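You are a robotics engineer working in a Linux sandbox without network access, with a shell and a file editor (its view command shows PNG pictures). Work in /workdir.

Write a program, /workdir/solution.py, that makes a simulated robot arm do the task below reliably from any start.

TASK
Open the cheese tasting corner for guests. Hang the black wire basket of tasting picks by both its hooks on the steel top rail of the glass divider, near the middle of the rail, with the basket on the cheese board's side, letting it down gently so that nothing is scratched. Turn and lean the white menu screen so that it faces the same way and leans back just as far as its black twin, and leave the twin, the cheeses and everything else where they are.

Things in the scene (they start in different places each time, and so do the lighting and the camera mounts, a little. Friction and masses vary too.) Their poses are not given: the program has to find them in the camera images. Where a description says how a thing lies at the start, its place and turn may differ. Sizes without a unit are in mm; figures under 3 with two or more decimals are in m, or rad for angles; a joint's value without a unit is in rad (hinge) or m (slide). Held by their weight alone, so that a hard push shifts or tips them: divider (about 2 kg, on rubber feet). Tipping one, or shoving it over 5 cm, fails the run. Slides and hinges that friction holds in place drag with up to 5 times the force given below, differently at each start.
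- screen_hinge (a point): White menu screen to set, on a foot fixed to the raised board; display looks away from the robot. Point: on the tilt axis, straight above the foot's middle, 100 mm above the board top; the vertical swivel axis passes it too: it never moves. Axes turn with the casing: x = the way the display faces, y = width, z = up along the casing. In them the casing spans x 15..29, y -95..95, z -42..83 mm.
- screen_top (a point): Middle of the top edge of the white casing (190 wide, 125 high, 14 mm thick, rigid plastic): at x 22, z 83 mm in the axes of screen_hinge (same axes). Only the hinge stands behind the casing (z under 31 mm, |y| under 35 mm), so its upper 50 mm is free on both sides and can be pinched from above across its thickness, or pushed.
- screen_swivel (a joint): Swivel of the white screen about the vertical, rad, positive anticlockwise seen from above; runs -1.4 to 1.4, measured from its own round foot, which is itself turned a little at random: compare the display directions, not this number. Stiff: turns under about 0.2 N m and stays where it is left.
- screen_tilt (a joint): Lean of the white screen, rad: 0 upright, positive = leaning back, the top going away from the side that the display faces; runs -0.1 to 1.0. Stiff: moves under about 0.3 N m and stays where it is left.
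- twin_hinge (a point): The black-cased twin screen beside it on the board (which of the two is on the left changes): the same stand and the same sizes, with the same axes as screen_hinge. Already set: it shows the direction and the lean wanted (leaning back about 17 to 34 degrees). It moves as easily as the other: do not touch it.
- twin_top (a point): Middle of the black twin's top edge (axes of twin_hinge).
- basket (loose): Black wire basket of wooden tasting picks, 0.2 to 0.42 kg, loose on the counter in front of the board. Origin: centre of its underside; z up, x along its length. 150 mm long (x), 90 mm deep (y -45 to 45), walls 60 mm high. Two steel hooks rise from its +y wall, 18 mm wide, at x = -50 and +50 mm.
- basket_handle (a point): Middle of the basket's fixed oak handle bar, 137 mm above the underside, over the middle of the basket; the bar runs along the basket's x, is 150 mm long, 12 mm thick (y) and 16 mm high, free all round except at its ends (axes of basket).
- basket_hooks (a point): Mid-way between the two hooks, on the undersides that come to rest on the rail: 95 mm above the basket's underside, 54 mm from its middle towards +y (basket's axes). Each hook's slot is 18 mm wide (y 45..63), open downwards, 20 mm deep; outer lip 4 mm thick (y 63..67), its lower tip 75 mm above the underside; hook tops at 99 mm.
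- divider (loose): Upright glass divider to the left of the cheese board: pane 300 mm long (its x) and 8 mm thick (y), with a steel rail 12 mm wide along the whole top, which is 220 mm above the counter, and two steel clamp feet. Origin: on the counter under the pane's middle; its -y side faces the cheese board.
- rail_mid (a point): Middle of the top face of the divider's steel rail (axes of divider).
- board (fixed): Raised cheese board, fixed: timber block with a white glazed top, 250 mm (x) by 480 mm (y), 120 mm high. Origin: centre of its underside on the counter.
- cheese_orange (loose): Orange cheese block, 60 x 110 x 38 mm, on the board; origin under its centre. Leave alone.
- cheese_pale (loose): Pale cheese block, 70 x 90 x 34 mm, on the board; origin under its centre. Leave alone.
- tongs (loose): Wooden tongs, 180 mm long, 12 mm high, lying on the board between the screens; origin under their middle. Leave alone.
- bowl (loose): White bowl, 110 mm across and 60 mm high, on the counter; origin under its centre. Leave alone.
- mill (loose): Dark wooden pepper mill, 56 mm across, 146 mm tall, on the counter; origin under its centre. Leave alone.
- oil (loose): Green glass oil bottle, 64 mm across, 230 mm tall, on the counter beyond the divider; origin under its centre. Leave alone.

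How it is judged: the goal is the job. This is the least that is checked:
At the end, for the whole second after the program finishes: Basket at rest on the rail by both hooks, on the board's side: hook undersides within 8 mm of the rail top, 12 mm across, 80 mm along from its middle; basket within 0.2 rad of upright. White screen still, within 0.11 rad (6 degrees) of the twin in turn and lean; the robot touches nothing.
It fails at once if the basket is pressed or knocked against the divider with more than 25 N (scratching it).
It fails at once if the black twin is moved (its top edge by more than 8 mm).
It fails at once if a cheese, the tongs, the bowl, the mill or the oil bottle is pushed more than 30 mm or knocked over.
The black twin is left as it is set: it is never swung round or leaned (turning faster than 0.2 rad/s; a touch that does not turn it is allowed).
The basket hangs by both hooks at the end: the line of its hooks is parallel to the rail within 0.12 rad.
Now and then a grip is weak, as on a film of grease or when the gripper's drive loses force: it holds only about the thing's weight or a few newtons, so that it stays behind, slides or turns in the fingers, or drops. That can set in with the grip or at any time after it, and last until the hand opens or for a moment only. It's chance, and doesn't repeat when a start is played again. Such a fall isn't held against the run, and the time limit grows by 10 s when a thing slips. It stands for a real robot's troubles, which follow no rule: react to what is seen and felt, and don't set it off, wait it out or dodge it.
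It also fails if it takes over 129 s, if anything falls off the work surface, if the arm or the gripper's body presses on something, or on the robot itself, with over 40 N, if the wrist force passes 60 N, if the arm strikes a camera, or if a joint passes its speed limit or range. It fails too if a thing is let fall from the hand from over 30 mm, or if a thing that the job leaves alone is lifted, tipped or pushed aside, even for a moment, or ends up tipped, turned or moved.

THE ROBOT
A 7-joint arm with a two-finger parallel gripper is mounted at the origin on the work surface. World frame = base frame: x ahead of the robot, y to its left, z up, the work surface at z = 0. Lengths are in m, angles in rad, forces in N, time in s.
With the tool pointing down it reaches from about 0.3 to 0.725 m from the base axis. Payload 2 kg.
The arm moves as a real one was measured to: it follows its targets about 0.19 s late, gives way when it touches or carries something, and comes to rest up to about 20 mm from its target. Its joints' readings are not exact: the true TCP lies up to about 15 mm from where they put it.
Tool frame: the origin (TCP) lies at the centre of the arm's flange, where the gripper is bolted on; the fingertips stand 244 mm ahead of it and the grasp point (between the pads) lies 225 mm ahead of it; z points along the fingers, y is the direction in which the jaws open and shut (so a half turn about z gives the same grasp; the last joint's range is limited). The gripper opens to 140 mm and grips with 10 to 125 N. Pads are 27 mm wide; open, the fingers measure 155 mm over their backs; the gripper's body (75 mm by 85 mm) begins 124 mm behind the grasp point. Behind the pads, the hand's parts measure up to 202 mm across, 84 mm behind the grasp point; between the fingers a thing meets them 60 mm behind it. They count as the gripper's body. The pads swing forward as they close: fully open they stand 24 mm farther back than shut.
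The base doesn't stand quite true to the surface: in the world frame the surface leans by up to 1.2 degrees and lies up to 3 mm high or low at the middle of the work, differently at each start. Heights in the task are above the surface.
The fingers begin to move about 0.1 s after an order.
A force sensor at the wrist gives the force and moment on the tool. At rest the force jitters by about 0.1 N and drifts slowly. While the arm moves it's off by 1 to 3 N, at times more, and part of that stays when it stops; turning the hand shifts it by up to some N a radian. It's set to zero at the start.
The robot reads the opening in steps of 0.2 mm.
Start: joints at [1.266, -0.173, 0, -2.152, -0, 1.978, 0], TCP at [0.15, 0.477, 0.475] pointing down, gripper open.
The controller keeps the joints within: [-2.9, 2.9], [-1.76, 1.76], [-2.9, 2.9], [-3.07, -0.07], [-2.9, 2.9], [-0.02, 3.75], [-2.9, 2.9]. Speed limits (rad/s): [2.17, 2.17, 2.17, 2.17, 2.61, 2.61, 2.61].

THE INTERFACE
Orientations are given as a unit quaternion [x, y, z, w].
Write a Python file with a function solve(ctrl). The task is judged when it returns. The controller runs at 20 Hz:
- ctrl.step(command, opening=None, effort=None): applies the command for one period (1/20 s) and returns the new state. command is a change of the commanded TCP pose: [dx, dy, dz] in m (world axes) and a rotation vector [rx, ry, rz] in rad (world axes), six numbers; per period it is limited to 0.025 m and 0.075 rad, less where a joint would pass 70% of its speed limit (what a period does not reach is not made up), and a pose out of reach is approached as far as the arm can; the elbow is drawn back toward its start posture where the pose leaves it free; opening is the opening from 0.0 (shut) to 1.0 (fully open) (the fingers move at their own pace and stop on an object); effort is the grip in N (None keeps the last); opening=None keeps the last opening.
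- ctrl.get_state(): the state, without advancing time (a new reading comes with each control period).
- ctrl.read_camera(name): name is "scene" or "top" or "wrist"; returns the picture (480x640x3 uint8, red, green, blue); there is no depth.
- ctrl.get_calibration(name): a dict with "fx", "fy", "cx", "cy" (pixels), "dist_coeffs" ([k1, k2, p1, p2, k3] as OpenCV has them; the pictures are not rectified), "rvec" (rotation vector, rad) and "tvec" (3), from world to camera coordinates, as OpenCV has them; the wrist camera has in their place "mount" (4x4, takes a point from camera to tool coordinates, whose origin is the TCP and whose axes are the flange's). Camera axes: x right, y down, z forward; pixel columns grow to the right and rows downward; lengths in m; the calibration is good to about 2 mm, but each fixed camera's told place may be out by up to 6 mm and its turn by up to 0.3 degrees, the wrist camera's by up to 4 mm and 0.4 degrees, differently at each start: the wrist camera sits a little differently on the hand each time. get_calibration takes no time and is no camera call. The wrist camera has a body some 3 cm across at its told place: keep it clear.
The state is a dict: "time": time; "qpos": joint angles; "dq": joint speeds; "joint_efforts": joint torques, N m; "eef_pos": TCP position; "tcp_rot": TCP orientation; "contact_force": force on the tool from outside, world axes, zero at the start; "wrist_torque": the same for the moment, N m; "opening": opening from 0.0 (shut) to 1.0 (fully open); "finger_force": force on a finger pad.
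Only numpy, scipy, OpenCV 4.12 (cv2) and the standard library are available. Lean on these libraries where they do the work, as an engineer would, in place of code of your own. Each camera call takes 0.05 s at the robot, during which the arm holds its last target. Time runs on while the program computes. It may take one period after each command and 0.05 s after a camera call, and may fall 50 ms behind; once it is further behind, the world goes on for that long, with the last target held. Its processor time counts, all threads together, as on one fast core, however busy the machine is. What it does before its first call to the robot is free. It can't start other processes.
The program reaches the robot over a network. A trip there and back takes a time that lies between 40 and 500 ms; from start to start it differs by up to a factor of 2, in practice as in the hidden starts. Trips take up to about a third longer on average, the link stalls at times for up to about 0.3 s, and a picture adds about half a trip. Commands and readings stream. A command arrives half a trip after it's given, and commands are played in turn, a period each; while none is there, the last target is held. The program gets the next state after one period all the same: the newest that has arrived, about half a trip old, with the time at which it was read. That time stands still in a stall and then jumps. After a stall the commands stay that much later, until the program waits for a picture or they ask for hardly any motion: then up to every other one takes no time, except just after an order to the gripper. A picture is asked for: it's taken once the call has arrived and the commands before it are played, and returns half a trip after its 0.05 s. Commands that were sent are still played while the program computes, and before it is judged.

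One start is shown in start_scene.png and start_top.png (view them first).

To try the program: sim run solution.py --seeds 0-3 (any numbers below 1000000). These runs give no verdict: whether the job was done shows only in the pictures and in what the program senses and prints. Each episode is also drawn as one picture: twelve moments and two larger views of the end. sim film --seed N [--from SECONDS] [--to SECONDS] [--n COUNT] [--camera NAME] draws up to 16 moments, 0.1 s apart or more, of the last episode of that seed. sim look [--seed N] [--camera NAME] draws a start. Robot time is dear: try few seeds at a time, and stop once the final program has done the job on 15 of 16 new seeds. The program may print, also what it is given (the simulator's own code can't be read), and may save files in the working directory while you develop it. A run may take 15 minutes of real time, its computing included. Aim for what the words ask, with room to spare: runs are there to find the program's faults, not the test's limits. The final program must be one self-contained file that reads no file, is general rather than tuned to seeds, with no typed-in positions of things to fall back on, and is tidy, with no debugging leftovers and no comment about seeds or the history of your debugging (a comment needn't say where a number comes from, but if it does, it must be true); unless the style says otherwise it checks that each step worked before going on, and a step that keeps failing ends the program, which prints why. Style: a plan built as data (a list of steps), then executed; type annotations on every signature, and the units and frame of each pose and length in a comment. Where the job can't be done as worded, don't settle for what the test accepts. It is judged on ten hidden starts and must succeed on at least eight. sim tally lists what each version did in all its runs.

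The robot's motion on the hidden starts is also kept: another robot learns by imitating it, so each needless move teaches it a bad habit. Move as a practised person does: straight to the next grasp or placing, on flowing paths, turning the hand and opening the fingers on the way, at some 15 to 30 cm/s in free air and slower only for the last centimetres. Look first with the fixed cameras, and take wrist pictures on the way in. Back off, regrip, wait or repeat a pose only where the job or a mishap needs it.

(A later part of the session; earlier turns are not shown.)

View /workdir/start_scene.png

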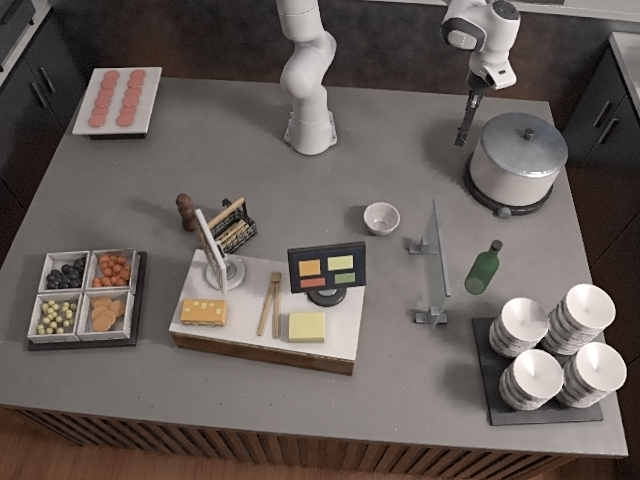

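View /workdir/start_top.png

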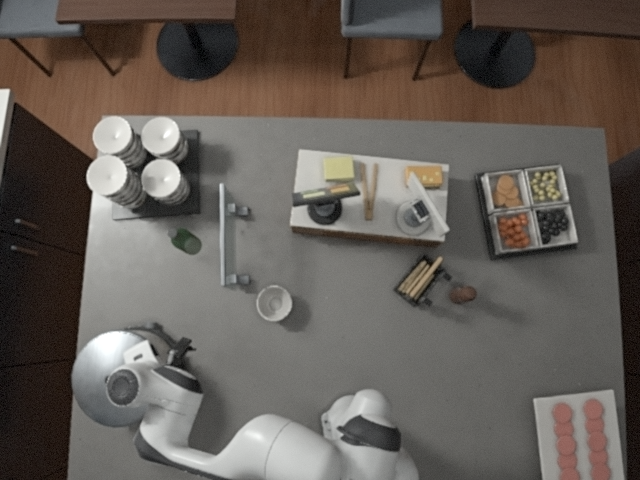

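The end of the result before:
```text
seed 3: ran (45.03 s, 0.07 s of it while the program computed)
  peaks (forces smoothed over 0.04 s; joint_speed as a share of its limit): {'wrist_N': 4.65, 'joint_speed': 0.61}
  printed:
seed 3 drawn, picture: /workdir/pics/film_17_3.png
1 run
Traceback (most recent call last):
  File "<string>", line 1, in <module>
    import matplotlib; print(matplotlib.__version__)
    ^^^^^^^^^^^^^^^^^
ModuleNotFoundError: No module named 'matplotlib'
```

```bash
cd /workdir; cat > dev/an.py <<'E'
import pickle,sys,numpy as np,cv2
from scipy.spatial.transform import Rotation as R
np.set_printoptions(precision=1,suppress=True,linewidth=220)
d=pickle.load(open(f'data/r{sys.argv[1]}.pkl','rb'))
s0=d['pics'][0][2]; p=s0['eef_pos'].copy(); r=R.from_quat(s0['tcp_rot'])
a,b,k=map(float,sys.argv[2:5])
pi={x[4]:x for x in d['pics']}
for i,(c,o,e,s) in enumerate(d['log']):
    if i in pi and a<=s['time']<=b: print('PIC',pi[i][0],pi[i][2]['time'],pi[i][3]['time'])
    p=p+c[:3]; r=R.from_rotvec(c[3:])*r; m=R.from_quat(s['tcp_rot'])
    g=p+r.apply([0,0,.225]); gm=s['eef_pos']+m.apply([0,0,.225])
    if i%k==0 and a<=s['time']<=b: print(i,'%.2f'%s['time'],'cmd',g*1e3,'meas',gm*1e3,'e',(gm-g)*1e3,'rot',(m*r.inv()).as_rotvec()*1e3,'F',s['contact_force'],'M',s['wrist_torque']*10,'op %.1f %.0f'%(s['opening']*140,s['finger_force']))
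E
python3 dev/an.py 3 0 50 5; python3 -c "
import pickle,cv2,numpy as np
d=pickle.load(open('data/r3.pkl','rb'))
W=[p[1][...,::-1] for p in d['pics'] if p[0]=='wrist']+[d['pics'][-2][1][...,::-1]]
cv2.imwrite('m1.png',np.vstack([np.hstack(W[i:i+3]) for i in(0,3,6)]))"
```

View /workdir/m1.png

```text
PIC top 0.4833 1.2167
0 1.28 cmd [149.9 476.4 248.3] meas [149.9 476.4 248.3] e [-0.  0. -0.] rot [ 0.  -0.   0.1] F [ 0.2 -0.1 -0.1] M [ 0. -0. -0.] op 140.0 0
5 1.52 cmd [153.7 471.  250.2] meas [149.9 476.4 248.3] e [-3.9  5.4 -1.9] rot [-0.1  0.  13.8] F [-0.2 -0.1 -0.1] M [-0.1 -0.  -0.1] op 140.0 0
10 1.77 cmd [170.  448.4 258.1] meas [149.9 476.4 248.3] e [-20.1  28.   -9.8] rot [-0.2  0.2 71.9] F [-0.1 -0.1  0. ] M [-0. -0. -0.] op 140.0 0
15 2.02 cmd [201.3 404.7 273.4] meas [150.  476.4 248.3] e [-51.3  71.7 -25.1] rot [ -0.5   0.5 183.8] F [-0.4 -0.  -0.2] M [0.1 0.3 0. ] op 82.3 0
20 2.28 cmd [245.  343.7 294.7] meas [157.3 472.9 248.2] e [-87.7 129.2 -46.5] rot [  0.    3.2 323.8] F [-0.7  0.6 -0.5] M [0.7 0.8 0.1] op 70.0 0
25 2.53 cmd [295.  274.1 319.1] meas [181.  449.1 256.2] e [-114.   175.   -62.8] rot [  3.9   9.7 434. ] F [-0.9  0.4 -0.3] M [0.9 0.4 0.1] op 70.0 0
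30 2.78 cmd [343.3 206.7 342.7] meas [220.5 398.4 276.7] e [-122.9  191.6  -65.9] rot [  6.3  12.5 478.9] F [-0.4 -0.4 -0.6] M [0.5 0.2 0.1] op 70.0 0
35 3.02 cmd [382.8 151.8 361.9] meas [266.4 335.  300. ] e [-116.4  183.2  -61.9] rot [  8.7   9.3 466.4] F [-0.2 -0.3 -0.9] M [-0.   0.1 -0. ] op 70.0 0
40 3.25 cmd [408.2 116.5 374.2] meas [312.6 266.  320.9] e [-95.6 149.5 -53.3] rot [ 15.4   3.9 391.8] F [ 0.5 -1.1 -1. ] M [-0.7 -0.  -0.1] op 70.0 0
45 3.53 cmd [418.8 101.7 379.4] meas [360.6 190.3 343.1] e [-58.1  88.6 -36.3] rot [ 24.6  -3.6 240.9] F [ 0.2 -0.2 -0.5] M [-1.2 -0.1 -0.2] op 70.0 0
50 3.77 cmd [420. 100. 380.] meas [390.1 143.  361.9] e [-29.9  43.  -18.1] rot [ 34.1 -13.5 118.5] F [ 0.5 -1.4  0.2] M [-1.9  0.6 -0.2] op 70.0 0
55 4.03 cmd [420. 100. 380.] meas [411.5 113.7 372.1] e [-8.5 13.7 -7.9] rot [ 26.9 -18.   35.2] F [ 0.4 -1.3 -0.1] M [-1.4  0.7 -0.1] op 70.0 0
PIC wrist 4.225 4.975
60 5.01 cmd [420. 100. 380.] meas [421.7 100.2 374.6] e [ 1.7  0.2 -5.4] rot [  1.4 -20.  -13.4] F [-0.4 -0.5 -0.3] M [-0.3  1.2  0. ] op 70.0 0
65 5.29 cmd [425.7  99.8 380. ] meas [421.8 100.1 374.5] e [-3.9  0.3 -5.5] rot [  1.2 -19.7 -26.1] F [-0.1 -0.4 -0.4] M [-0.2  1.1 -0. ] op 70.0 0
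70 5.54 cmd [448.2  99.1 380. ] meas [421.8 100.2 374.5] e [-26.4   1.1  -5.5] rot [  1.8 -19.6 -75.5] F [-0.  -0.5 -0.5] M [-0.3  1.1 -0.1] op 70.0 0
75 5.79 cmd [487.9  97.8 380. ] meas [422.  100.2 374.7] e [-66.    2.4  -5.3] rot [   3.1  -19.2 -160.2] F [-0.1 -0.4 -0.4] M [-0.2  1.3 -0.1] op 70.0 0
80 6.04 cmd [537.   96.2 380. ] meas [429.4  98.9 375.5] e [-107.7    2.8   -4.5] rot [   3.7  -17.6 -243.1] F [-0.8 -0.6 -0.1] M [-0.3  1.7 -0. ] op 70.0 0
85 6.29 cmd [583.7  94.6 380. ] meas [452.7  97.3 376.4] e [-131.     2.7   -3.6] rot [   1.4  -14.1 -283.1] F [-0.5 -0.4 -0.2] M [-0.4  1.5 -0.1] op 70.0 0
90 6.50 cmd [617.1  93.6 380. ] meas [485.7  97.2 376.7] e [-131.4    3.7   -3.3] rot [   0.1  -13.  -279.1] F [-0.6 -0.3 -0.1] M [-0.3  1.4 -0.1] op 70.0 0
95 6.79 cmd [632.2  93.1 380. ] meas [546.5  96.1 375.4] e [-85.6   3.   -4.6] rot [   3.4  -22.1 -190.6] F [ 0.4 -0.1 -1.1] M [-0.5  0.6 -0. ] op 70.0 0
100 7.02 cmd [634.  93. 380.] meas [587.2  93.9 374. ] e [-46.8   0.9  -6. ] rot [   0.4  -20.  -111.6] F [ 0.8 -0.9 -0.1] M [-0.5  0.3 -0.1] op 70.0 0
105 7.28 cmd [634.  93. 380.] meas [618.8  91.6 373.3] e [-15.2  -1.4  -6.7] rot [ -6.  -15.1 -47.7] F [ 0.3 -0.5 -0.7] M [-0.6  0.2 -0.1] op 70.0 0
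110 7.53 cmd [634.  93. 380.] meas [632.2  91.8 373.3] e [-1.8 -1.2 -6.7] rot [-10.3 -12.6 -22.8] F [ 0.6 -0.6 -0.8] M [-0.5  0.2 -0.1] op 70.0 0
115 7.78 cmd [634.  93. 380.] meas [634.4  93.1 374.9] e [ 0.4  0.1 -5.1] rot [ -7.1 -12.2 -18.7] F [ 0.1 -0.5 -0.5] M [-0.5  0.6  0. ] op 70.0 0
PIC wrist 7.975 8.7167
120 8.79 cmd [634.  93. 380.] meas [634.4  96.1 375.5] e [ 0.4  3.1 -4.5] rot [  7.1 -10.3 -13.2] F [ 0.2 -0.3 -0.6] M [-0.8  0.7  0. ] op 70.0 0
125 9.05 cmd [633.6  88.5 380.1] meas [634.4  96.2 375.5] e [ 0.8  7.7 -4.7] rot [  8.5  -5.9 -28.4] F [-0.  -0.2 -0.8] M [-0.9  0.6 -0.1] op 70.0 0
130 9.31 cmd [631.9  69.7 380.8] meas [634.4  96.3 375.5] e [ 2.5 26.6 -5.3] rot [ 13.8  12.6 -93.2] F [-0.  -0.3 -0.7] M [-0.8  0.6 -0.1] op 70.0 0
135 9.56 cmd [628.7  34.2 382.3] meas [634.4  96.3 375.4] e [ 5.7 62.1 -6.9] rot [  25.6   49.1 -218. ] F [ 0.1 -0.5 -0.4] M [-0.7  0.6 -0.1] op 70.0 0
140 9.77 cmd [624.3 -13.7 384.9] meas [635.1  91.6 375.3] e [ 10.8 105.3  -9.6] rot [  39.6  100.  -373.1] F [0.2 0.4 0. ] M [-0.1  0.7 -0.1] op 70.0 0
145 10.06 cmd [618.9 -65.8 388.5] meas [637.6  63.2 376.9] e [ 18.8 129.  -11.6] rot [  42.2  145.2 -482.1] F [ 0.3  0.9 -0.9] M [-0.2  0.5 -0.1] op 70.0 0
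150 10.31 cmd [ 612.7 -114.   392.6] meas [637.3  21.5 380.7] e [ 24.6 135.5 -11.9] rot [  49.   161.9 -533.9] F [-0.7 -0.4 -0.3] M [-0.4  1.3 -0. ] op 70.0 0
155 10.56 cmd [ 606.7 -151.6  396.3] meas [631.9 -31.1 385. ] e [ 25.2 120.5 -11.2] rot [  42.8  155.2 -506.8] F [-0.1  0.8 -0.2] M [-0.5  2.4 -0. ] op 70.0 0
160 10.80 cmd [ 602.2 -175.2  398.8] meas [623.  -86.  388.2] e [ 20.7  89.2 -10.6] rot [  21.4  132.5 -416.6] F [-0.5  0.2 -0.4] M [-1.   3.4 -0.1] op 70.0 0
165 11.06 cmd [ 600.2 -184.9  399.9] meas [ 612.8 -132.8  390.9] e [12.5 52.1 -8.9] rot [  14.4   97.  -268.8] F [-0.7  0.3  0.4] M [-1.7  4.4 -0. ] op 70.0 0
170 11.29 cmd [ 600. -186.  400.] meas [ 605.2 -163.1  393.1] e [ 5.2 22.9 -6.9] rot [   8.7   64.3 -140.6] F [-1.  -0.4 -0.7] M [-2.5  5.  -0. ] op 70.0 0
175 11.56 cmd [ 600. -186.  400.] meas [ 600.6 -182.   394.6] e [ 0.6  4.  -5.4] rot [  3.4  41.1 -50. ] F [-0.5 -0.2 -0.4] M [-2.8  5.2 -0.1] op 70.0 0
PIC wrist 11.75 12.5083
180 12.56 cmd [ 600. -186.  400.] meas [ 599.2 -187.5  395.2] e [-0.8 -1.5 -4.8] rot [  1.2  32.6 -15.7] F [-0.4 -0.  -0.4] M [-2.4  5.3  0. ] op 70.0 0
185 12.79 cmd [ 599.4 -186.4  399.7] meas [ 599.2 -187.4  395.2] e [-0.1 -1.  -4.5] rot [-1.7 31.   8.6] F [-0.4 -0.  -0.3] M [-2.5  5.3  0. ] op 70.0 0
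190 13.04 cmd [ 596.3 -188.4  398.4] meas [ 599.2 -187.4  395.2] e [ 2.9  1.  -3.2] rot [-14.7  24.3 114.6] F [-0.4  0.1 -0.5] M [-2.5  5.3 -0. ] op 70.0 0
195 13.29 cmd [ 588.9 -192.4  395.6] meas [ 599.2 -187.6  395.1] e [10.3  4.8 -0.4] rot [-41.2  10.4 329.9] F [-0.5  0.  -0.6] M [-2.4  5.2  0. ] op 70.0 0
200 13.56 cmd [ 575.  -197.6  391. ] meas [ 598.9 -189.6  394. ] e [23.9  8.   3. ] rot [-75.9 -12.4 623.5] F [-0.4  0.  -1. ] M [-2.6  5.3  0.1] op 70.0 0
205 13.81 cmd [ 553.5 -201.6  384.9] meas [ 597.5 -188.7  392.9] e [44.  12.9  8. ] rot [-95.2 -45.5 888.4] F [-0.4 -0.4  0.2] M [-2.1  5.4  0.2] op 70.0 0
210 14.06 cmd [ 526.3 -200.9  378. ] meas [ 589.3 -192.4  390. ] e [63.1  8.4 12. ] rot [-116.5  -63.2 1079.7] F [-1.4  0.1  0.2] M [-1.8  5.5  0.1] op 70.0 0
215 14.31 cmd [ 498.3 -193.9  371.5] meas [ 573.3 -196.6  385.3] e [75.  -2.6 13.8] rot [-125.9  -70.4 1167.5] F [ 0.5  0.2 -0.5] M [-0.8  5.5  0.1] op 70.0 0
220 14.53 cmd [ 475.  -182.9  366.3] meas [ 556.4 -198.6  380.6] e [ 81.4 -15.7  14.3] rot [-138.3  -82.3 1208.6] F [-0.  -0.  -0.1] M [0.  5.1 0. ] op 70.0 0
225 14.79 cmd [ 459.2 -172.   362.8] meas [ 535.  -197.2  373.8] e [ 75.9 -25.2  11.1] rot [-135.1  -88.1 1106.5] F [ 0.2 -0.8 -0.3] M [0.6 4.4 0. ] op 70.0 0
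230 15.04 cmd [ 450.5 -164.5  360.8] meas [ 509.4 -190.2  367.8] e [ 58.8 -25.8   7. ] rot [-105.6  -77.3  906.9] F [-0.5 -1.3 -0.5] M [ 0.9  3.7 -0. ] op 70.0 0
235 15.28 cmd [ 447.3 -161.4  360.1] meas [ 487.3 -182.6  363.4] e [ 40.  -21.2   3.3] rot [-72.5 -56.1 644.6] F [-0.6 -1.1 -0.5] M [ 1.1  2.9 -0.1] op 70.0 0
240 15.55 cmd [ 447. -161.  360.] meas [ 470.2 -177.2  359.9] e [ 23.2 -16.2  -0.1] rot [-49.5 -30.5 386. ] F [ 0.3 -1.  -0.8] M [ 1.   2.1 -0.1] op 70.0 0
245 15.79 cmd [ 447. -161.  360.] meas [ 461.9 -174.5  358.3] e [ 14.9 -13.5  -1.7] rot [-40.2 -17.7 250.4] F [ 0.3 -1.1 -0.4] M [ 1.1  1.7 -0.1] op 70.0 0
250 16.06 cmd [ 447.  -161.   359.9] meas [ 459.1 -173.   357.5] e [ 12.1 -12.   -2.4] rot [-35.9 -14.3 198.2] F [-0.3 -1.4 -0.6] M [ 1.   1.4 -0. ] op 70.0 0
255 16.30 cmd [ 447.  -161.   347.6] meas [ 458.9 -172.9  357.4] e [ 11.9 -11.9   9.8] rot [-35.7 -14.  191.2] F [-0.1 -1.3 -0.1] M [ 0.9  1.4 -0.1] op 70.0 0
260 16.54 cmd [ 447.  -161.   309.3] meas [ 458.9 -172.9  357.4] e [ 11.9 -11.9  48. ] rot [-35.6 -14.  190. ] F [-0.4 -1.3 -0.2] M [ 0.9  1.4 -0.1] op 70.0 0
265 16.81 cmd [ 447.  -161.   265.2] meas [ 457.8 -172.5  355.6] e [ 10.8 -11.5  90.4] rot [-34.1 -10.7 189.4] F [-0.4 -1.3 -0.2] M [ 0.8  1.1 -0. ] op 70.0 0
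270 17.06 cmd [ 447.  -161.   241.9] meas [ 452.8 -170.9  336.4] e [ 5.8 -9.9 94.4] rot [-26.2   5.5 188.7] F [ 0.  -0.6  1.1] M [0.8 0.9 0. ] op 70.0 0
275 17.31 cmd [ 447. -161.  240.] meas [ 451.  -170.6  293.8] e [ 4.  -9.6 53.8] rot [-25.4   6.5 188.3] F [ 0.1 -1.  -0.8] M [ 0.8  0.9 -0. ] op 70.0 0
280 17.53 cmd [ 447. -161.  240.] meas [ 447.5 -169.6  257.2] e [ 0.5 -8.6 17.2] rot [-24.4   7.1 187.7] F [-0.6 -1.3 -1.5] M [ 0.8  1.  -0. ] op 70.0 0
285 17.77 cmd [ 447. -161.  240.] meas [ 445.7 -168.9  240. ] e [-1.3 -7.9 -0. ] rot [-23.3   8.  187.2] F [ 0.2 -0.8 -0.9] M [ 0.8  0.9 -0. ] op 70.0 0
290 18.06 cmd [ 447. -161.  240.] meas [ 446.4 -168.6  239.3] e [-0.6 -7.6 -0.7] rot [-23.7   5.5 187. ] F [-0.2 -1.  -0.3] M [0.8 0.9 0. ] op 70.0 0
PIC wrist 18.2 18.9333
295 19.06 cmd [ 447.  -161.   239.5] meas [ 446.6 -168.1  239.3] e [-0.4 -7.1 -0.2] rot [-21.8   4.4 186.5] F [ 0.2 -1.3 -0.2] M [ 0.8  0.9 -0. ] op 70.0 0
300 19.31 cmd [ 447.  -161.   225.9] meas [ 446.6 -168.2  239.3] e [-0.4 -7.2 13.4] rot [-21.8   4.3 186.5] F [ 0.2 -1.1 -0.4] M [ 0.7  0.9 -0. ] op 70.0 0
305 19.56 cmd [ 447. -161.  199.] meas [ 446.6 -168.1  239.3] e [-0.4 -7.1 40.3] rot [-21.8   4.3 186.5] F [ 0.2 -1.  -0.2] M [ 0.7  1.  -0. ] op 70.0 0
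310 19.81 cmd [ 447.  -161.   181.6] meas [ 446.9 -168.2  236.9] e [-0.1 -7.2 55.3] rot [-22.5   1.6 186.3] F [ 0.3 -1.2  0.4] M [ 0.8  1.  -0.1] op 70.0 0
315 20.05 cmd [ 447. -161.  180.] meas [ 447.  -167.9  220.8] e [-0.  -6.9 40.8] rot [-23.2  -2.1 186. ] F [-0.6 -0.9  0.2] M [ 0.7  1.2 -0. ] op 70.0 0
320 20.30 cmd [ 447. -161.  180.] meas [ 446.5 -167.3  193. ] e [-0.5 -6.3 13. ] rot [-19.9   0.4 185.7] F [-0.7 -0.3 -1.2] M [ 0.8  1.1 -0.1] op 70.0 0
325 20.56 cmd [ 447. -161.  180.] meas [ 446.1 -166.9  179.7] e [-0.9 -5.9 -0.3] rot [-17.3   3.2 185.5] F [-0.1 -0.9 -0.9] M [ 0.7  0.9 -0. ] op 70.0 0
330 20.81 cmd [ 447. -161.  180.] meas [ 446.6 -166.9  179.6] e [-0.4 -5.9 -0.4] rot [-17.6   1.7 185.4] F [ 0.  -1.  -0.4] M [ 0.7  1.  -0.1] op 70.0 0
PIC wrist 20.95 21.6917
335 21.78 cmd [ 447.  -161.   179.6] meas [ 446.8 -166.7  179.6] e [-0.2 -5.7  0.1] rot [-16.8   1.2 185.1] F [-0.2 -1.1 -0.3] M [ 0.6  1.  -0. ] op 70.0 0
340 22.04 cmd [ 447.  -161.   168.2] meas [ 446.8 -166.7  179.6] e [-0.2 -5.7 11.4] rot [-16.8   1.2 185.1] F [ 0.1 -1.1 -0.3] M [ 0.6  1.  -0.1] op 70.0 0
345 22.30 cmd [ 447.  -161.   145.9] meas [ 446.8 -166.7  179.6] e [-0.2 -5.7 33.8] rot [-16.8   1.2 185.1] F [-0.2 -1.2 -0.3] M [0.6 1.  0. ] op 70.0 0
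350 22.54 cmd [ 447.  -161.   131.3] meas [ 447.2 -166.8  178.3] e [ 0.2 -5.8 47. ] rot [-17.8  -1.4 184.9] F [-0.2 -1.1  0.6] M [ 0.6  1.  -0.1] op 70.0 0
355 22.78 cmd [ 447. -161.  130.] meas [ 447.1 -166.6  164. ] e [ 0.1 -5.6 34. ] rot [-18.3  -4.6 184.5] F [ 0.2 -0.7  0. ] M [ 0.8  1.2 -0. ] op 70.0 0
360 23.04 cmd [ 447. -161.  130.] meas [ 446.5 -166.   140.1] e [-0.5 -5.  10.1] rot [-15.4  -2.  184. ] F [ 0.4 -1.  -0.6] M [ 0.6  1.  -0. ] op 70.0 0
365 23.29 cmd [ 447. -161.  130.] meas [ 446.5 -165.8  130. ] e [-0.5 -4.8  0. ] rot [-13.3   0.4 183.8] F [ 0.  -0.8 -0.6] M [ 0.7  1.  -0.1] op 70.0 0
370 23.52 cmd [ 447. -161.  130.] meas [ 447.  -165.9  130. ] e [-0.  -4.9 -0. ] rot [-13.7  -0.7 183.8] F [ 0.2 -0.7 -0.6] M [ 0.7  1.  -0. ] op 70.0 0
375 23.80 cmd [ 447. -161.  130.] meas [ 447.  -165.9  130. ] e [ 0.  -4.9  0. ] rot [-13.7  -0.9 183.7] F [ 0.1 -0.9 -0.4] M [0.5 0.9 0. ] op 62.0 0
380 24.03 cmd [ 447. -161.  130.] meas [ 447.9 -165.8  130.2] e [ 0.9 -4.8  0.2] rot [-14.8  -3.3 181.4] F [ 0.7  1.5 -0.9] M [ 8.4 -2.8 -4.6] op 10.0 62
385 24.30 cmd [ 447. -161.  130.] meas [ 448.3 -165.8  130.3] e [ 1.3 -4.8  0.3] rot [-15.1  -4.2 180.9] F [ 0.1 -0.8 -0.8] M [ 1.8 -1.4 -0.2] op 11.4 21
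390 24.55 cmd [ 447. -161.  130.] meas [ 448.3 -165.8  130.3] e [ 1.3 -4.8  0.3] rot [-15.   -4.3 181. ] F [ 0.2 -0.9 -1. ] M [ 1.6 -1.3 -0.1] op 11.4 18
PIC wrist 24.55 25.3167
395 25.57 cmd [ 446.  -161.   137.1] meas [ 448.4 -166.2  130.5] e [ 2.3 -5.2 -6.6] rot [-15.3  -4.9 180.4] F [-0.8 -0.5  0.7] M [2.1 2.5 0.3] op 10.0 61
400 25.78 cmd [ 441.3 -161.   172. ] meas [ 448.4 -166.2  130.5] e [  7.   -5.2 -41.5] rot [-15.3  -4.9 180.4] F [-0.8 -0.4  0.9] M [2.1 2.5 0.3] op 10.0 61
405 26.06 cmd [ 433.5 -161.   230. ] meas [ 448.4 -166.2  130.5] e [ 14.9  -5.2 -99.5] rot [-15.2  -4.9 180.3] F [-0.7 -0.7  0.5] M [2.3 2.4 0.3] op 10.0 61
410 26.31 cmd [ 425.7 -161.   288. ] meas [ 448.6 -166.5  133.5] e [  22.9   -5.5 -154.5] rot [-16.5  -7.3 179.9] F [ 0.5 -1.  -5.1] M [ 0.7  0.5 -0. ] op 10.0 60
415 26.56 cmd [ 421.  -161.   322.9] meas [ 444.3 -167.1  171.3] e [  23.3   -6.1 -151.6] rot [-16.1  -3.2 175.4] F [-0.7 -1.2 -4.1] M [ 0.6  0.6 -0.1] op 10.0 60
420 26.80 cmd [ 420. -161.  330.] meas [ 437.8 -167.2  235.4] e [ 17.8  -6.2 -94.6] rot [-20.8  -9.9 169.4] F [ 0.8 -1.  -3.1] M [ 0.7  0.9 -0.1] op 10.0 60
425 27.07 cmd [ 420. -161.  330.] meas [ 429.3 -166.   294. ] e [  9.3  -5.  -36. ] rot [-24.5 -17.2 163.9] F [-0.2 -1.5 -2.7] M [0.9 1.7 0. ] op 10.0 60
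430 27.27 cmd [ 420. -161.  330.] meas [ 426.6 -165.7  315.6] e [  6.6  -4.7 -14.4] rot [-25.1 -18.8 161.9] F [-1.  -0.8 -2.4] M [ 0.9  1.7 -0.1] op 10.0 60
435 27.57 cmd [ 420.  -157.5  330. ] meas [ 425.7 -165.5  318.7] e [  5.7  -8.  -11.3] rot [-23.8 -16.4 153. ] F [-0.5 -1.1 -3.9] M [ 0.9  1.7 -0.1] op 10.0 60
440 27.81 cmd [ 420.  -137.2  330. ] meas [ 425.6 -165.5  318.6] e [  5.6 -28.3 -11.4] rot [-23.2 -16.6 103.7] F [-0.5 -1.2 -3.7] M [ 0.9  1.5 -0.1] op 10.0 60
445 28.06 cmd [420. -94. 330.] meas [ 425.6 -165.4  318.6] e [  5.6 -71.5 -11.4] rot [-22.2 -17.6  -1.5] F [-0.4 -1.1 -3.7] M [ 0.9  1.3 -0.1] op 10.0 60
450 28.31 cmd [420.  -30.5 330. ] meas [ 426.2 -161.   318.3] e [   6.2 -130.5  -11.7] rot [ -20.   -16.6 -146.3] F [-0.3 -1.7 -3.5] M [-0.4  1.6 -0.1] op 10.0 60
455 28.56 cmd [420.   44.5 330. ] meas [ 430.6 -136.7  319.9] e [  10.6 -181.2  -10.1] rot [ -24.   -12.1 -267.3] F [ 0.2 -2.  -3.7] M [-0.9  1.  -0.1] op 10.0 60
460 28.82 cmd [420.  119.5 330. ] meas [434.5 -82.2 322.1] e [  14.5 -201.8   -7.9] rot [ -24.1  -14.5 -323.5] F [-0.2 -1.4 -3.7] M [-0.1  0.8 -0.1] op 10.0 60
465 29.06 cmd [420. 183. 330.] meas [434.8 -12.  322.7] e [  14.8 -195.    -7.3] rot [ -20.6  -19.8 -318. ] F [ 0.5 -1.5 -3.5] M [ 0.2  0.9 -0.2] op 10.0 60
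470 29.32 cmd [420.  226.2 330. ] meas [429.2  69.  321.3] e [   9.2 -157.2   -8.7] rot [ -19.6  -21.1 -233.6] F [ 0.2 -0.9 -2.2] M [ 1.   1.1 -0.1] op 10.0 60
475 29.57 cmd [420.  246.5 330. ] meas [417.9 138.  320.9] e [  -2.1 -108.5   -9.1] rot [ -24.7  -23.3 -109.9] F [-0.3  0.6 -3.1] M [1.3 1.8 0. ] op 10.0 60
480 29.79 cmd [420. 250. 330.] meas [415.  188.5 321.6] e [ -5.  -61.5  -8.4] rot [-23.2 -22.1   7.2] F [-0.2  0.1 -3.8] M [ 1.5  1.3 -0. ] op 10.0 60
485 30.04 cmd [425.6 252.8 329.6] meas [415.4 227.4 320.6] e [-10.2 -25.4  -9.1] rot [-12.  -14.6  96. ] F [ 0.6  0.3 -2.8] M [1.3 0.8 0.1] op 10.0 60
490 30.31 cmd [453.  266.8 327.9] meas [415.9 246.5 319.9] e [-37.  -20.3  -8. ] rot [ -3.9  -8.8 128.7] F [-0.  -0.8 -3.5] M [ 0.6  0.5 -0.1] op 10.0 60
495 30.56 cmd [498.5 290.  325. ] meas [416.9 249.  320.3] e [-81.6 -41.   -4.7] rot [ -1.1  -8.2 124. ] F [ 0.1 -1.2 -3.6] M [-0.5  0.9 -0.1] op 10.0 60
500 30.81 cmd [544.  313.2 322.1] meas [425.9 252.  321.4] e [-118.1  -61.2   -0.7] rot [ -2.2 -11.5 121.3] F [-1.  -0.8 -3. ] M [-1.1  1.9 -0.1] op 10.0 60
505 31.06 cmd [571.4 327.2 320.4] meas [456.7 266.9 320.9] e [-114.7  -60.3    0.5] rot [ -1.4 -17.3 134.2] F [ 0.1 -1.5 -2.9] M [-1.  2. -0.] op 10.0 60
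510 31.31 cmd [577. 330. 320.] meas [507.3 292.4 316.8] e [-69.7 -37.6  -3.2] rot [  7.3 -29.1 154.6] F [ 0.3 -0.6 -3. ] M [-0.7  1.1  0. ] op 10.0 60
515 31.56 cmd [577. 330. 320.] meas [552.8 316.  310.3] e [-24.2 -14.   -9.7] rot [ 13.8 -30.6 167.8] F [ 0.8 -0.3 -3.4] M [-0.4 -0.  -0.1] op 10.0 60
520 31.81 cmd [577. 330. 320.] meas [575.9 328.8 306.8] e [ -1.1  -1.2 -13.2] rot [ 15.6 -24.1 170.2] F [ 0.6 -0.5 -3.4] M [-0.5 -0.2 -0.1] op 10.0 60
525 32.04 cmd [577. 330. 320.] meas [580.9 331.6 307.9] e [  3.9   1.6 -12.1] rot [ 13.7 -23.4 169.5] F [ 0.3 -0.5 -3.3] M [-0.7  0.6 -0.1] op 10.0 60
530 32.27 cmd [577. 330. 320.] meas [581.5 331.1 309.8] e [  4.5   1.1 -10.2] rot [  9.6 -25.9 168.5] F [ 0.  -0.5 -3.4] M [-0.8  1.  -0. ] op 10.0 60
PIC wrist 32.275 33.0667
535 33.29 cmd [577.  330.  313.1] meas [583.1 328.8 309.6] e [ 6.1 -1.2 -3.5] rot [ -1.8 -30.8 165. ] F [ 0.2 -0.5 -3.1] M [-0.5  1.2 -0. ] op 10.0 60
540 33.57 cmd [577.  330.  300.7] meas [583.1 328.8 309.6] e [ 6.1 -1.2  8.9] rot [ -1.8 -30.9 164.9] F [ 0.3 -0.6 -3.1] M [-0.4  1.2  0. ] op 10.0 60
545 33.81 cmd [577. 330. 300.] meas [583.4 328.3 309.2] e [ 6.4 -1.7  9.2] rot [ -3.6 -31.  164.3] F [ 0.3 -0.4 -3. ] M [-0.3  1.1 -0. ] op 10.0 60
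550 34.06 cmd [577. 330. 300.] meas [582.8 327.4 301.4] e [ 5.8 -2.6  1.4] rot [-11.  -20.8 163.8] F [ 0.7 -0.9 -3.3] M [-0.2  0.8 -0.1] op 10.0 60
555 34.30 cmd [577. 330. 300.] meas [581.4 326.  293.4] e [ 4.4 -4.  -6.6] rot [-18.2 -10.9 163.4] F [ 0.6 -0.6 -3.5] M [0.2 0.5 0. ] op 10.0 60
560 34.57 cmd [577. 330. 300.] meas [581.8 325.7 293.1] e [ 4.8 -4.3 -6.9] rot [-20.4 -12.3 162.7] F [ 0.4 -0.4 -3.3] M [ 0.3  0.6 -0. ] op 10.0 60
565 34.81 cmd [577.  328.2 300. ] meas [581.9 325.7 293. ] e [ 4.9 -2.5 -7. ] rot [-20.8 -12.4 161.5] F [ 0.6 -0.3 -3.3] M [0.3 0.6 0. ] op 10.0 60
570 35.06 cmd [577. 328. 300.] meas [581.9 325.7 293. ] e [ 4.9 -2.3 -7. ] rot [-21.  -12.5 160.3] F [ 0.5 -0.4 -3.2] M [ 0.3  0.6 -0.1] op 10.0 60
575 35.32 cmd [577.  327.8 300. ] meas [581.9 325.7 292.9] e [ 4.9 -2.1 -7.1] rot [-21.1 -12.5 159.1] F [ 0.3 -0.4 -3.3] M [ 0.5  0.7 -0. ] op 10.0 60
580 35.55 cmd [577. 326. 300.] meas [582.6 324.5 292.8] e [ 5.6 -1.5 -7.2] rot [-21.3 -12.6 155.9] F [ 0.  -0.5 -2.9] M [ 0.2  0.6 -0.1] op 10.0 60
585 35.81 cmd [577. 326. 300.] meas [582.7 324.3 292.8] e [ 5.7 -1.7 -7.2] rot [-21.3 -12.6 154.6] F [ 0.6 -0.5 -3.1] M [ 0.3  0.7 -0. ] op 10.0 60
590 36.04 cmd [577. 324. 300.] meas [583.  323.9 292.8] e [ 6.  -0.1 -7.2] rot [-21.4 -12.7 153. ] F [ 0.3 -0.5 -3. ] M [ 0.3  0.7 -0. ] op 10.0 60
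595 36.32 cmd [577. 324. 300.] meas [583.6 322.9 292.7] e [ 6.6 -1.1 -7.3] rot [-21.5 -12.7 150.5] F [ 0.1 -0.6 -3.3] M [ 0.2  0.7 -0. ] op 10.0 60
600 36.55 cmd [577. 323. 300.] meas [583.5 323.  292.6] e [ 6.5 -0.  -7.4] rot [-21.6 -12.7 150.1] F [-0.1 -0.4 -3.2] M [ 0.6  0.8 -0.1] op 10.0 60
605 36.80 cmd [577. 322. 300.] meas [584.2 321.6 292.1] e [ 7.2 -0.4 -7.9] rot [-21.9 -12.4 148.1] F [ 0.2 -0.7 -3.2] M [ 0.2  0.6 -0. ] op 10.0 60
610 37.07 cmd [577. 322. 300.] meas [584.3 321.6 292. ] e [ 7.3 -0.4 -8. ] rot [-21.9 -12.4 147.9] F [-0.1 -0.7 -3.2] M [ 0.4  0.7 -0. ] op 10.0 60
615 37.32 cmd [577. 324. 300.] meas [584.8 320.5 291.6] e [ 7.8 -3.5 -8.4] rot [-22.1 -12.2 148.1] F [ 0.5 -0.3 -2.8] M [ 0.2  0.5 -0. ] op 10.0 60
620 37.57 cmd [577. 324. 300.] meas [585.1 319.9 291.4] e [ 8.1 -4.1 -8.6] rot [-22.1 -12.  147.9] F [ 0.3 -0.7 -3. ] M [ 0.3  0.5 -0.1] op 10.0 60
625 37.82 cmd [577.  325.8 300. ] meas [584.7 320.7 291.4] e [ 7.7 -5.1 -8.6] rot [-22.  -12.1 148.9] F [ 0.2 -0.6 -2.9] M [ 0.2  0.5 -0.1] op 10.0 60
630 38.06 cmd [577. 326. 300.] meas [584.  321.8 291.4] e [ 7.  -4.2 -8.6] rot [-22.1 -12.1 150.6] F [-0.3 -0.4 -3.2] M [ 0.4  0.7 -0. ] op 10.0 60
635 38.32 cmd [577.  326.2 300. ] meas [584.1 321.6 291.4] e [ 7.1 -4.6 -8.6] rot [-22.1 -12.1 150. ] F [ 0.  -0.9 -3. ] M [ 0.1  0.5 -0. ] op 10.0 60
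640 38.56 cmd [577. 328. 300.] meas [583.4 322.9 291.4] e [ 6.4 -5.1 -8.6] rot [-22.  -12.1 152. ] F [ 0.3 -1.1 -3.1] M [ 0.4  0.7 -0.1] op 10.0 60
645 38.82 cmd [577. 328. 300.] meas [583.3 323.1 291.4] e [ 6.3 -4.9 -8.6] rot [-22.1 -12.1 152.2] F [ 0.2 -0.7 -3.1] M [ 0.3  0.6 -0.1] op 10.0 60
650 39.06 cmd [577. 330. 300.] meas [583.  323.7 291.3] e [ 6.  -6.3 -8.7] rot [-22. -12. 153.] F [ 0.4 -0.8 -2.8] M [ 0.3  0.5 -0.1] op 10.0 60
655 39.32 cmd [577. 330. 300.] meas [582.5 324.6 291.4] e [ 5.5 -5.4 -8.6] rot [-22.  -12.1 154.4] F [ 0.5 -0.7 -3. ] M [ 0.4  0.6 -0.1] op 10.0 60
660 39.57 cmd [577. 331. 300.] meas [582.5 324.6 291.3] e [ 5.5 -6.4 -8.7] rot [-22.  -12.1 154.2] F [ 0.5 -0.8 -2.6] M [ 0.1  0.4 -0.1] op 10.0 60
665 39.79 cmd [577. 332. 300.] meas [581.8 325.9 291.3] e [ 4.8 -6.1 -8.7] rot [-21.9 -12.  156.2] F [-0.  -0.8 -2.8] M [0.4 0.7 0. ] op 10.0 60
670 40.06 cmd [577. 332. 300.] meas [581.7 325.9 291.4] e [ 4.7 -6.1 -8.6] rot [-22.  -12.1 156.1] F [ 0.1 -0.8 -2.9] M [ 0.2  0.6 -0.1] op 10.0 60
675 40.31 cmd [577. 334. 300.] meas [581.2 326.9 291.3] e [ 4.2 -7.1 -8.7] rot [-21.9 -12.  157.6] F [ 0.  -0.9 -3.2] M [ 0.4  0.6 -0. ] op 10.0 60
680 40.57 cmd [577. 334. 300.] meas [580.9 327.4 291.3] e [ 3.9 -6.6 -8.7] rot [-22.  -12.  158.4] F [-0.1 -1.  -3.1] M [ 0.3  0.6 -0.1] op 10.0 60
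685 40.82 cmd [577.  335.8 300. ] meas [580.7 327.7 291.3] e [ 3.7 -8.1 -8.7] rot [-21.9 -12.  158.8] F [ 0.1 -1.  -3. ] M [ 0.2  0.5 -0. ] op 10.0 60
690 41.06 cmd [577. 336. 300.] meas [580.1 328.8 291.3] e [ 3.1 -7.2 -8.7] rot [-21.8 -12.  160.7] F [ 0.1 -0.8 -3. ] M [ 0.4  0.6 -0. ] op 10.0 60
```

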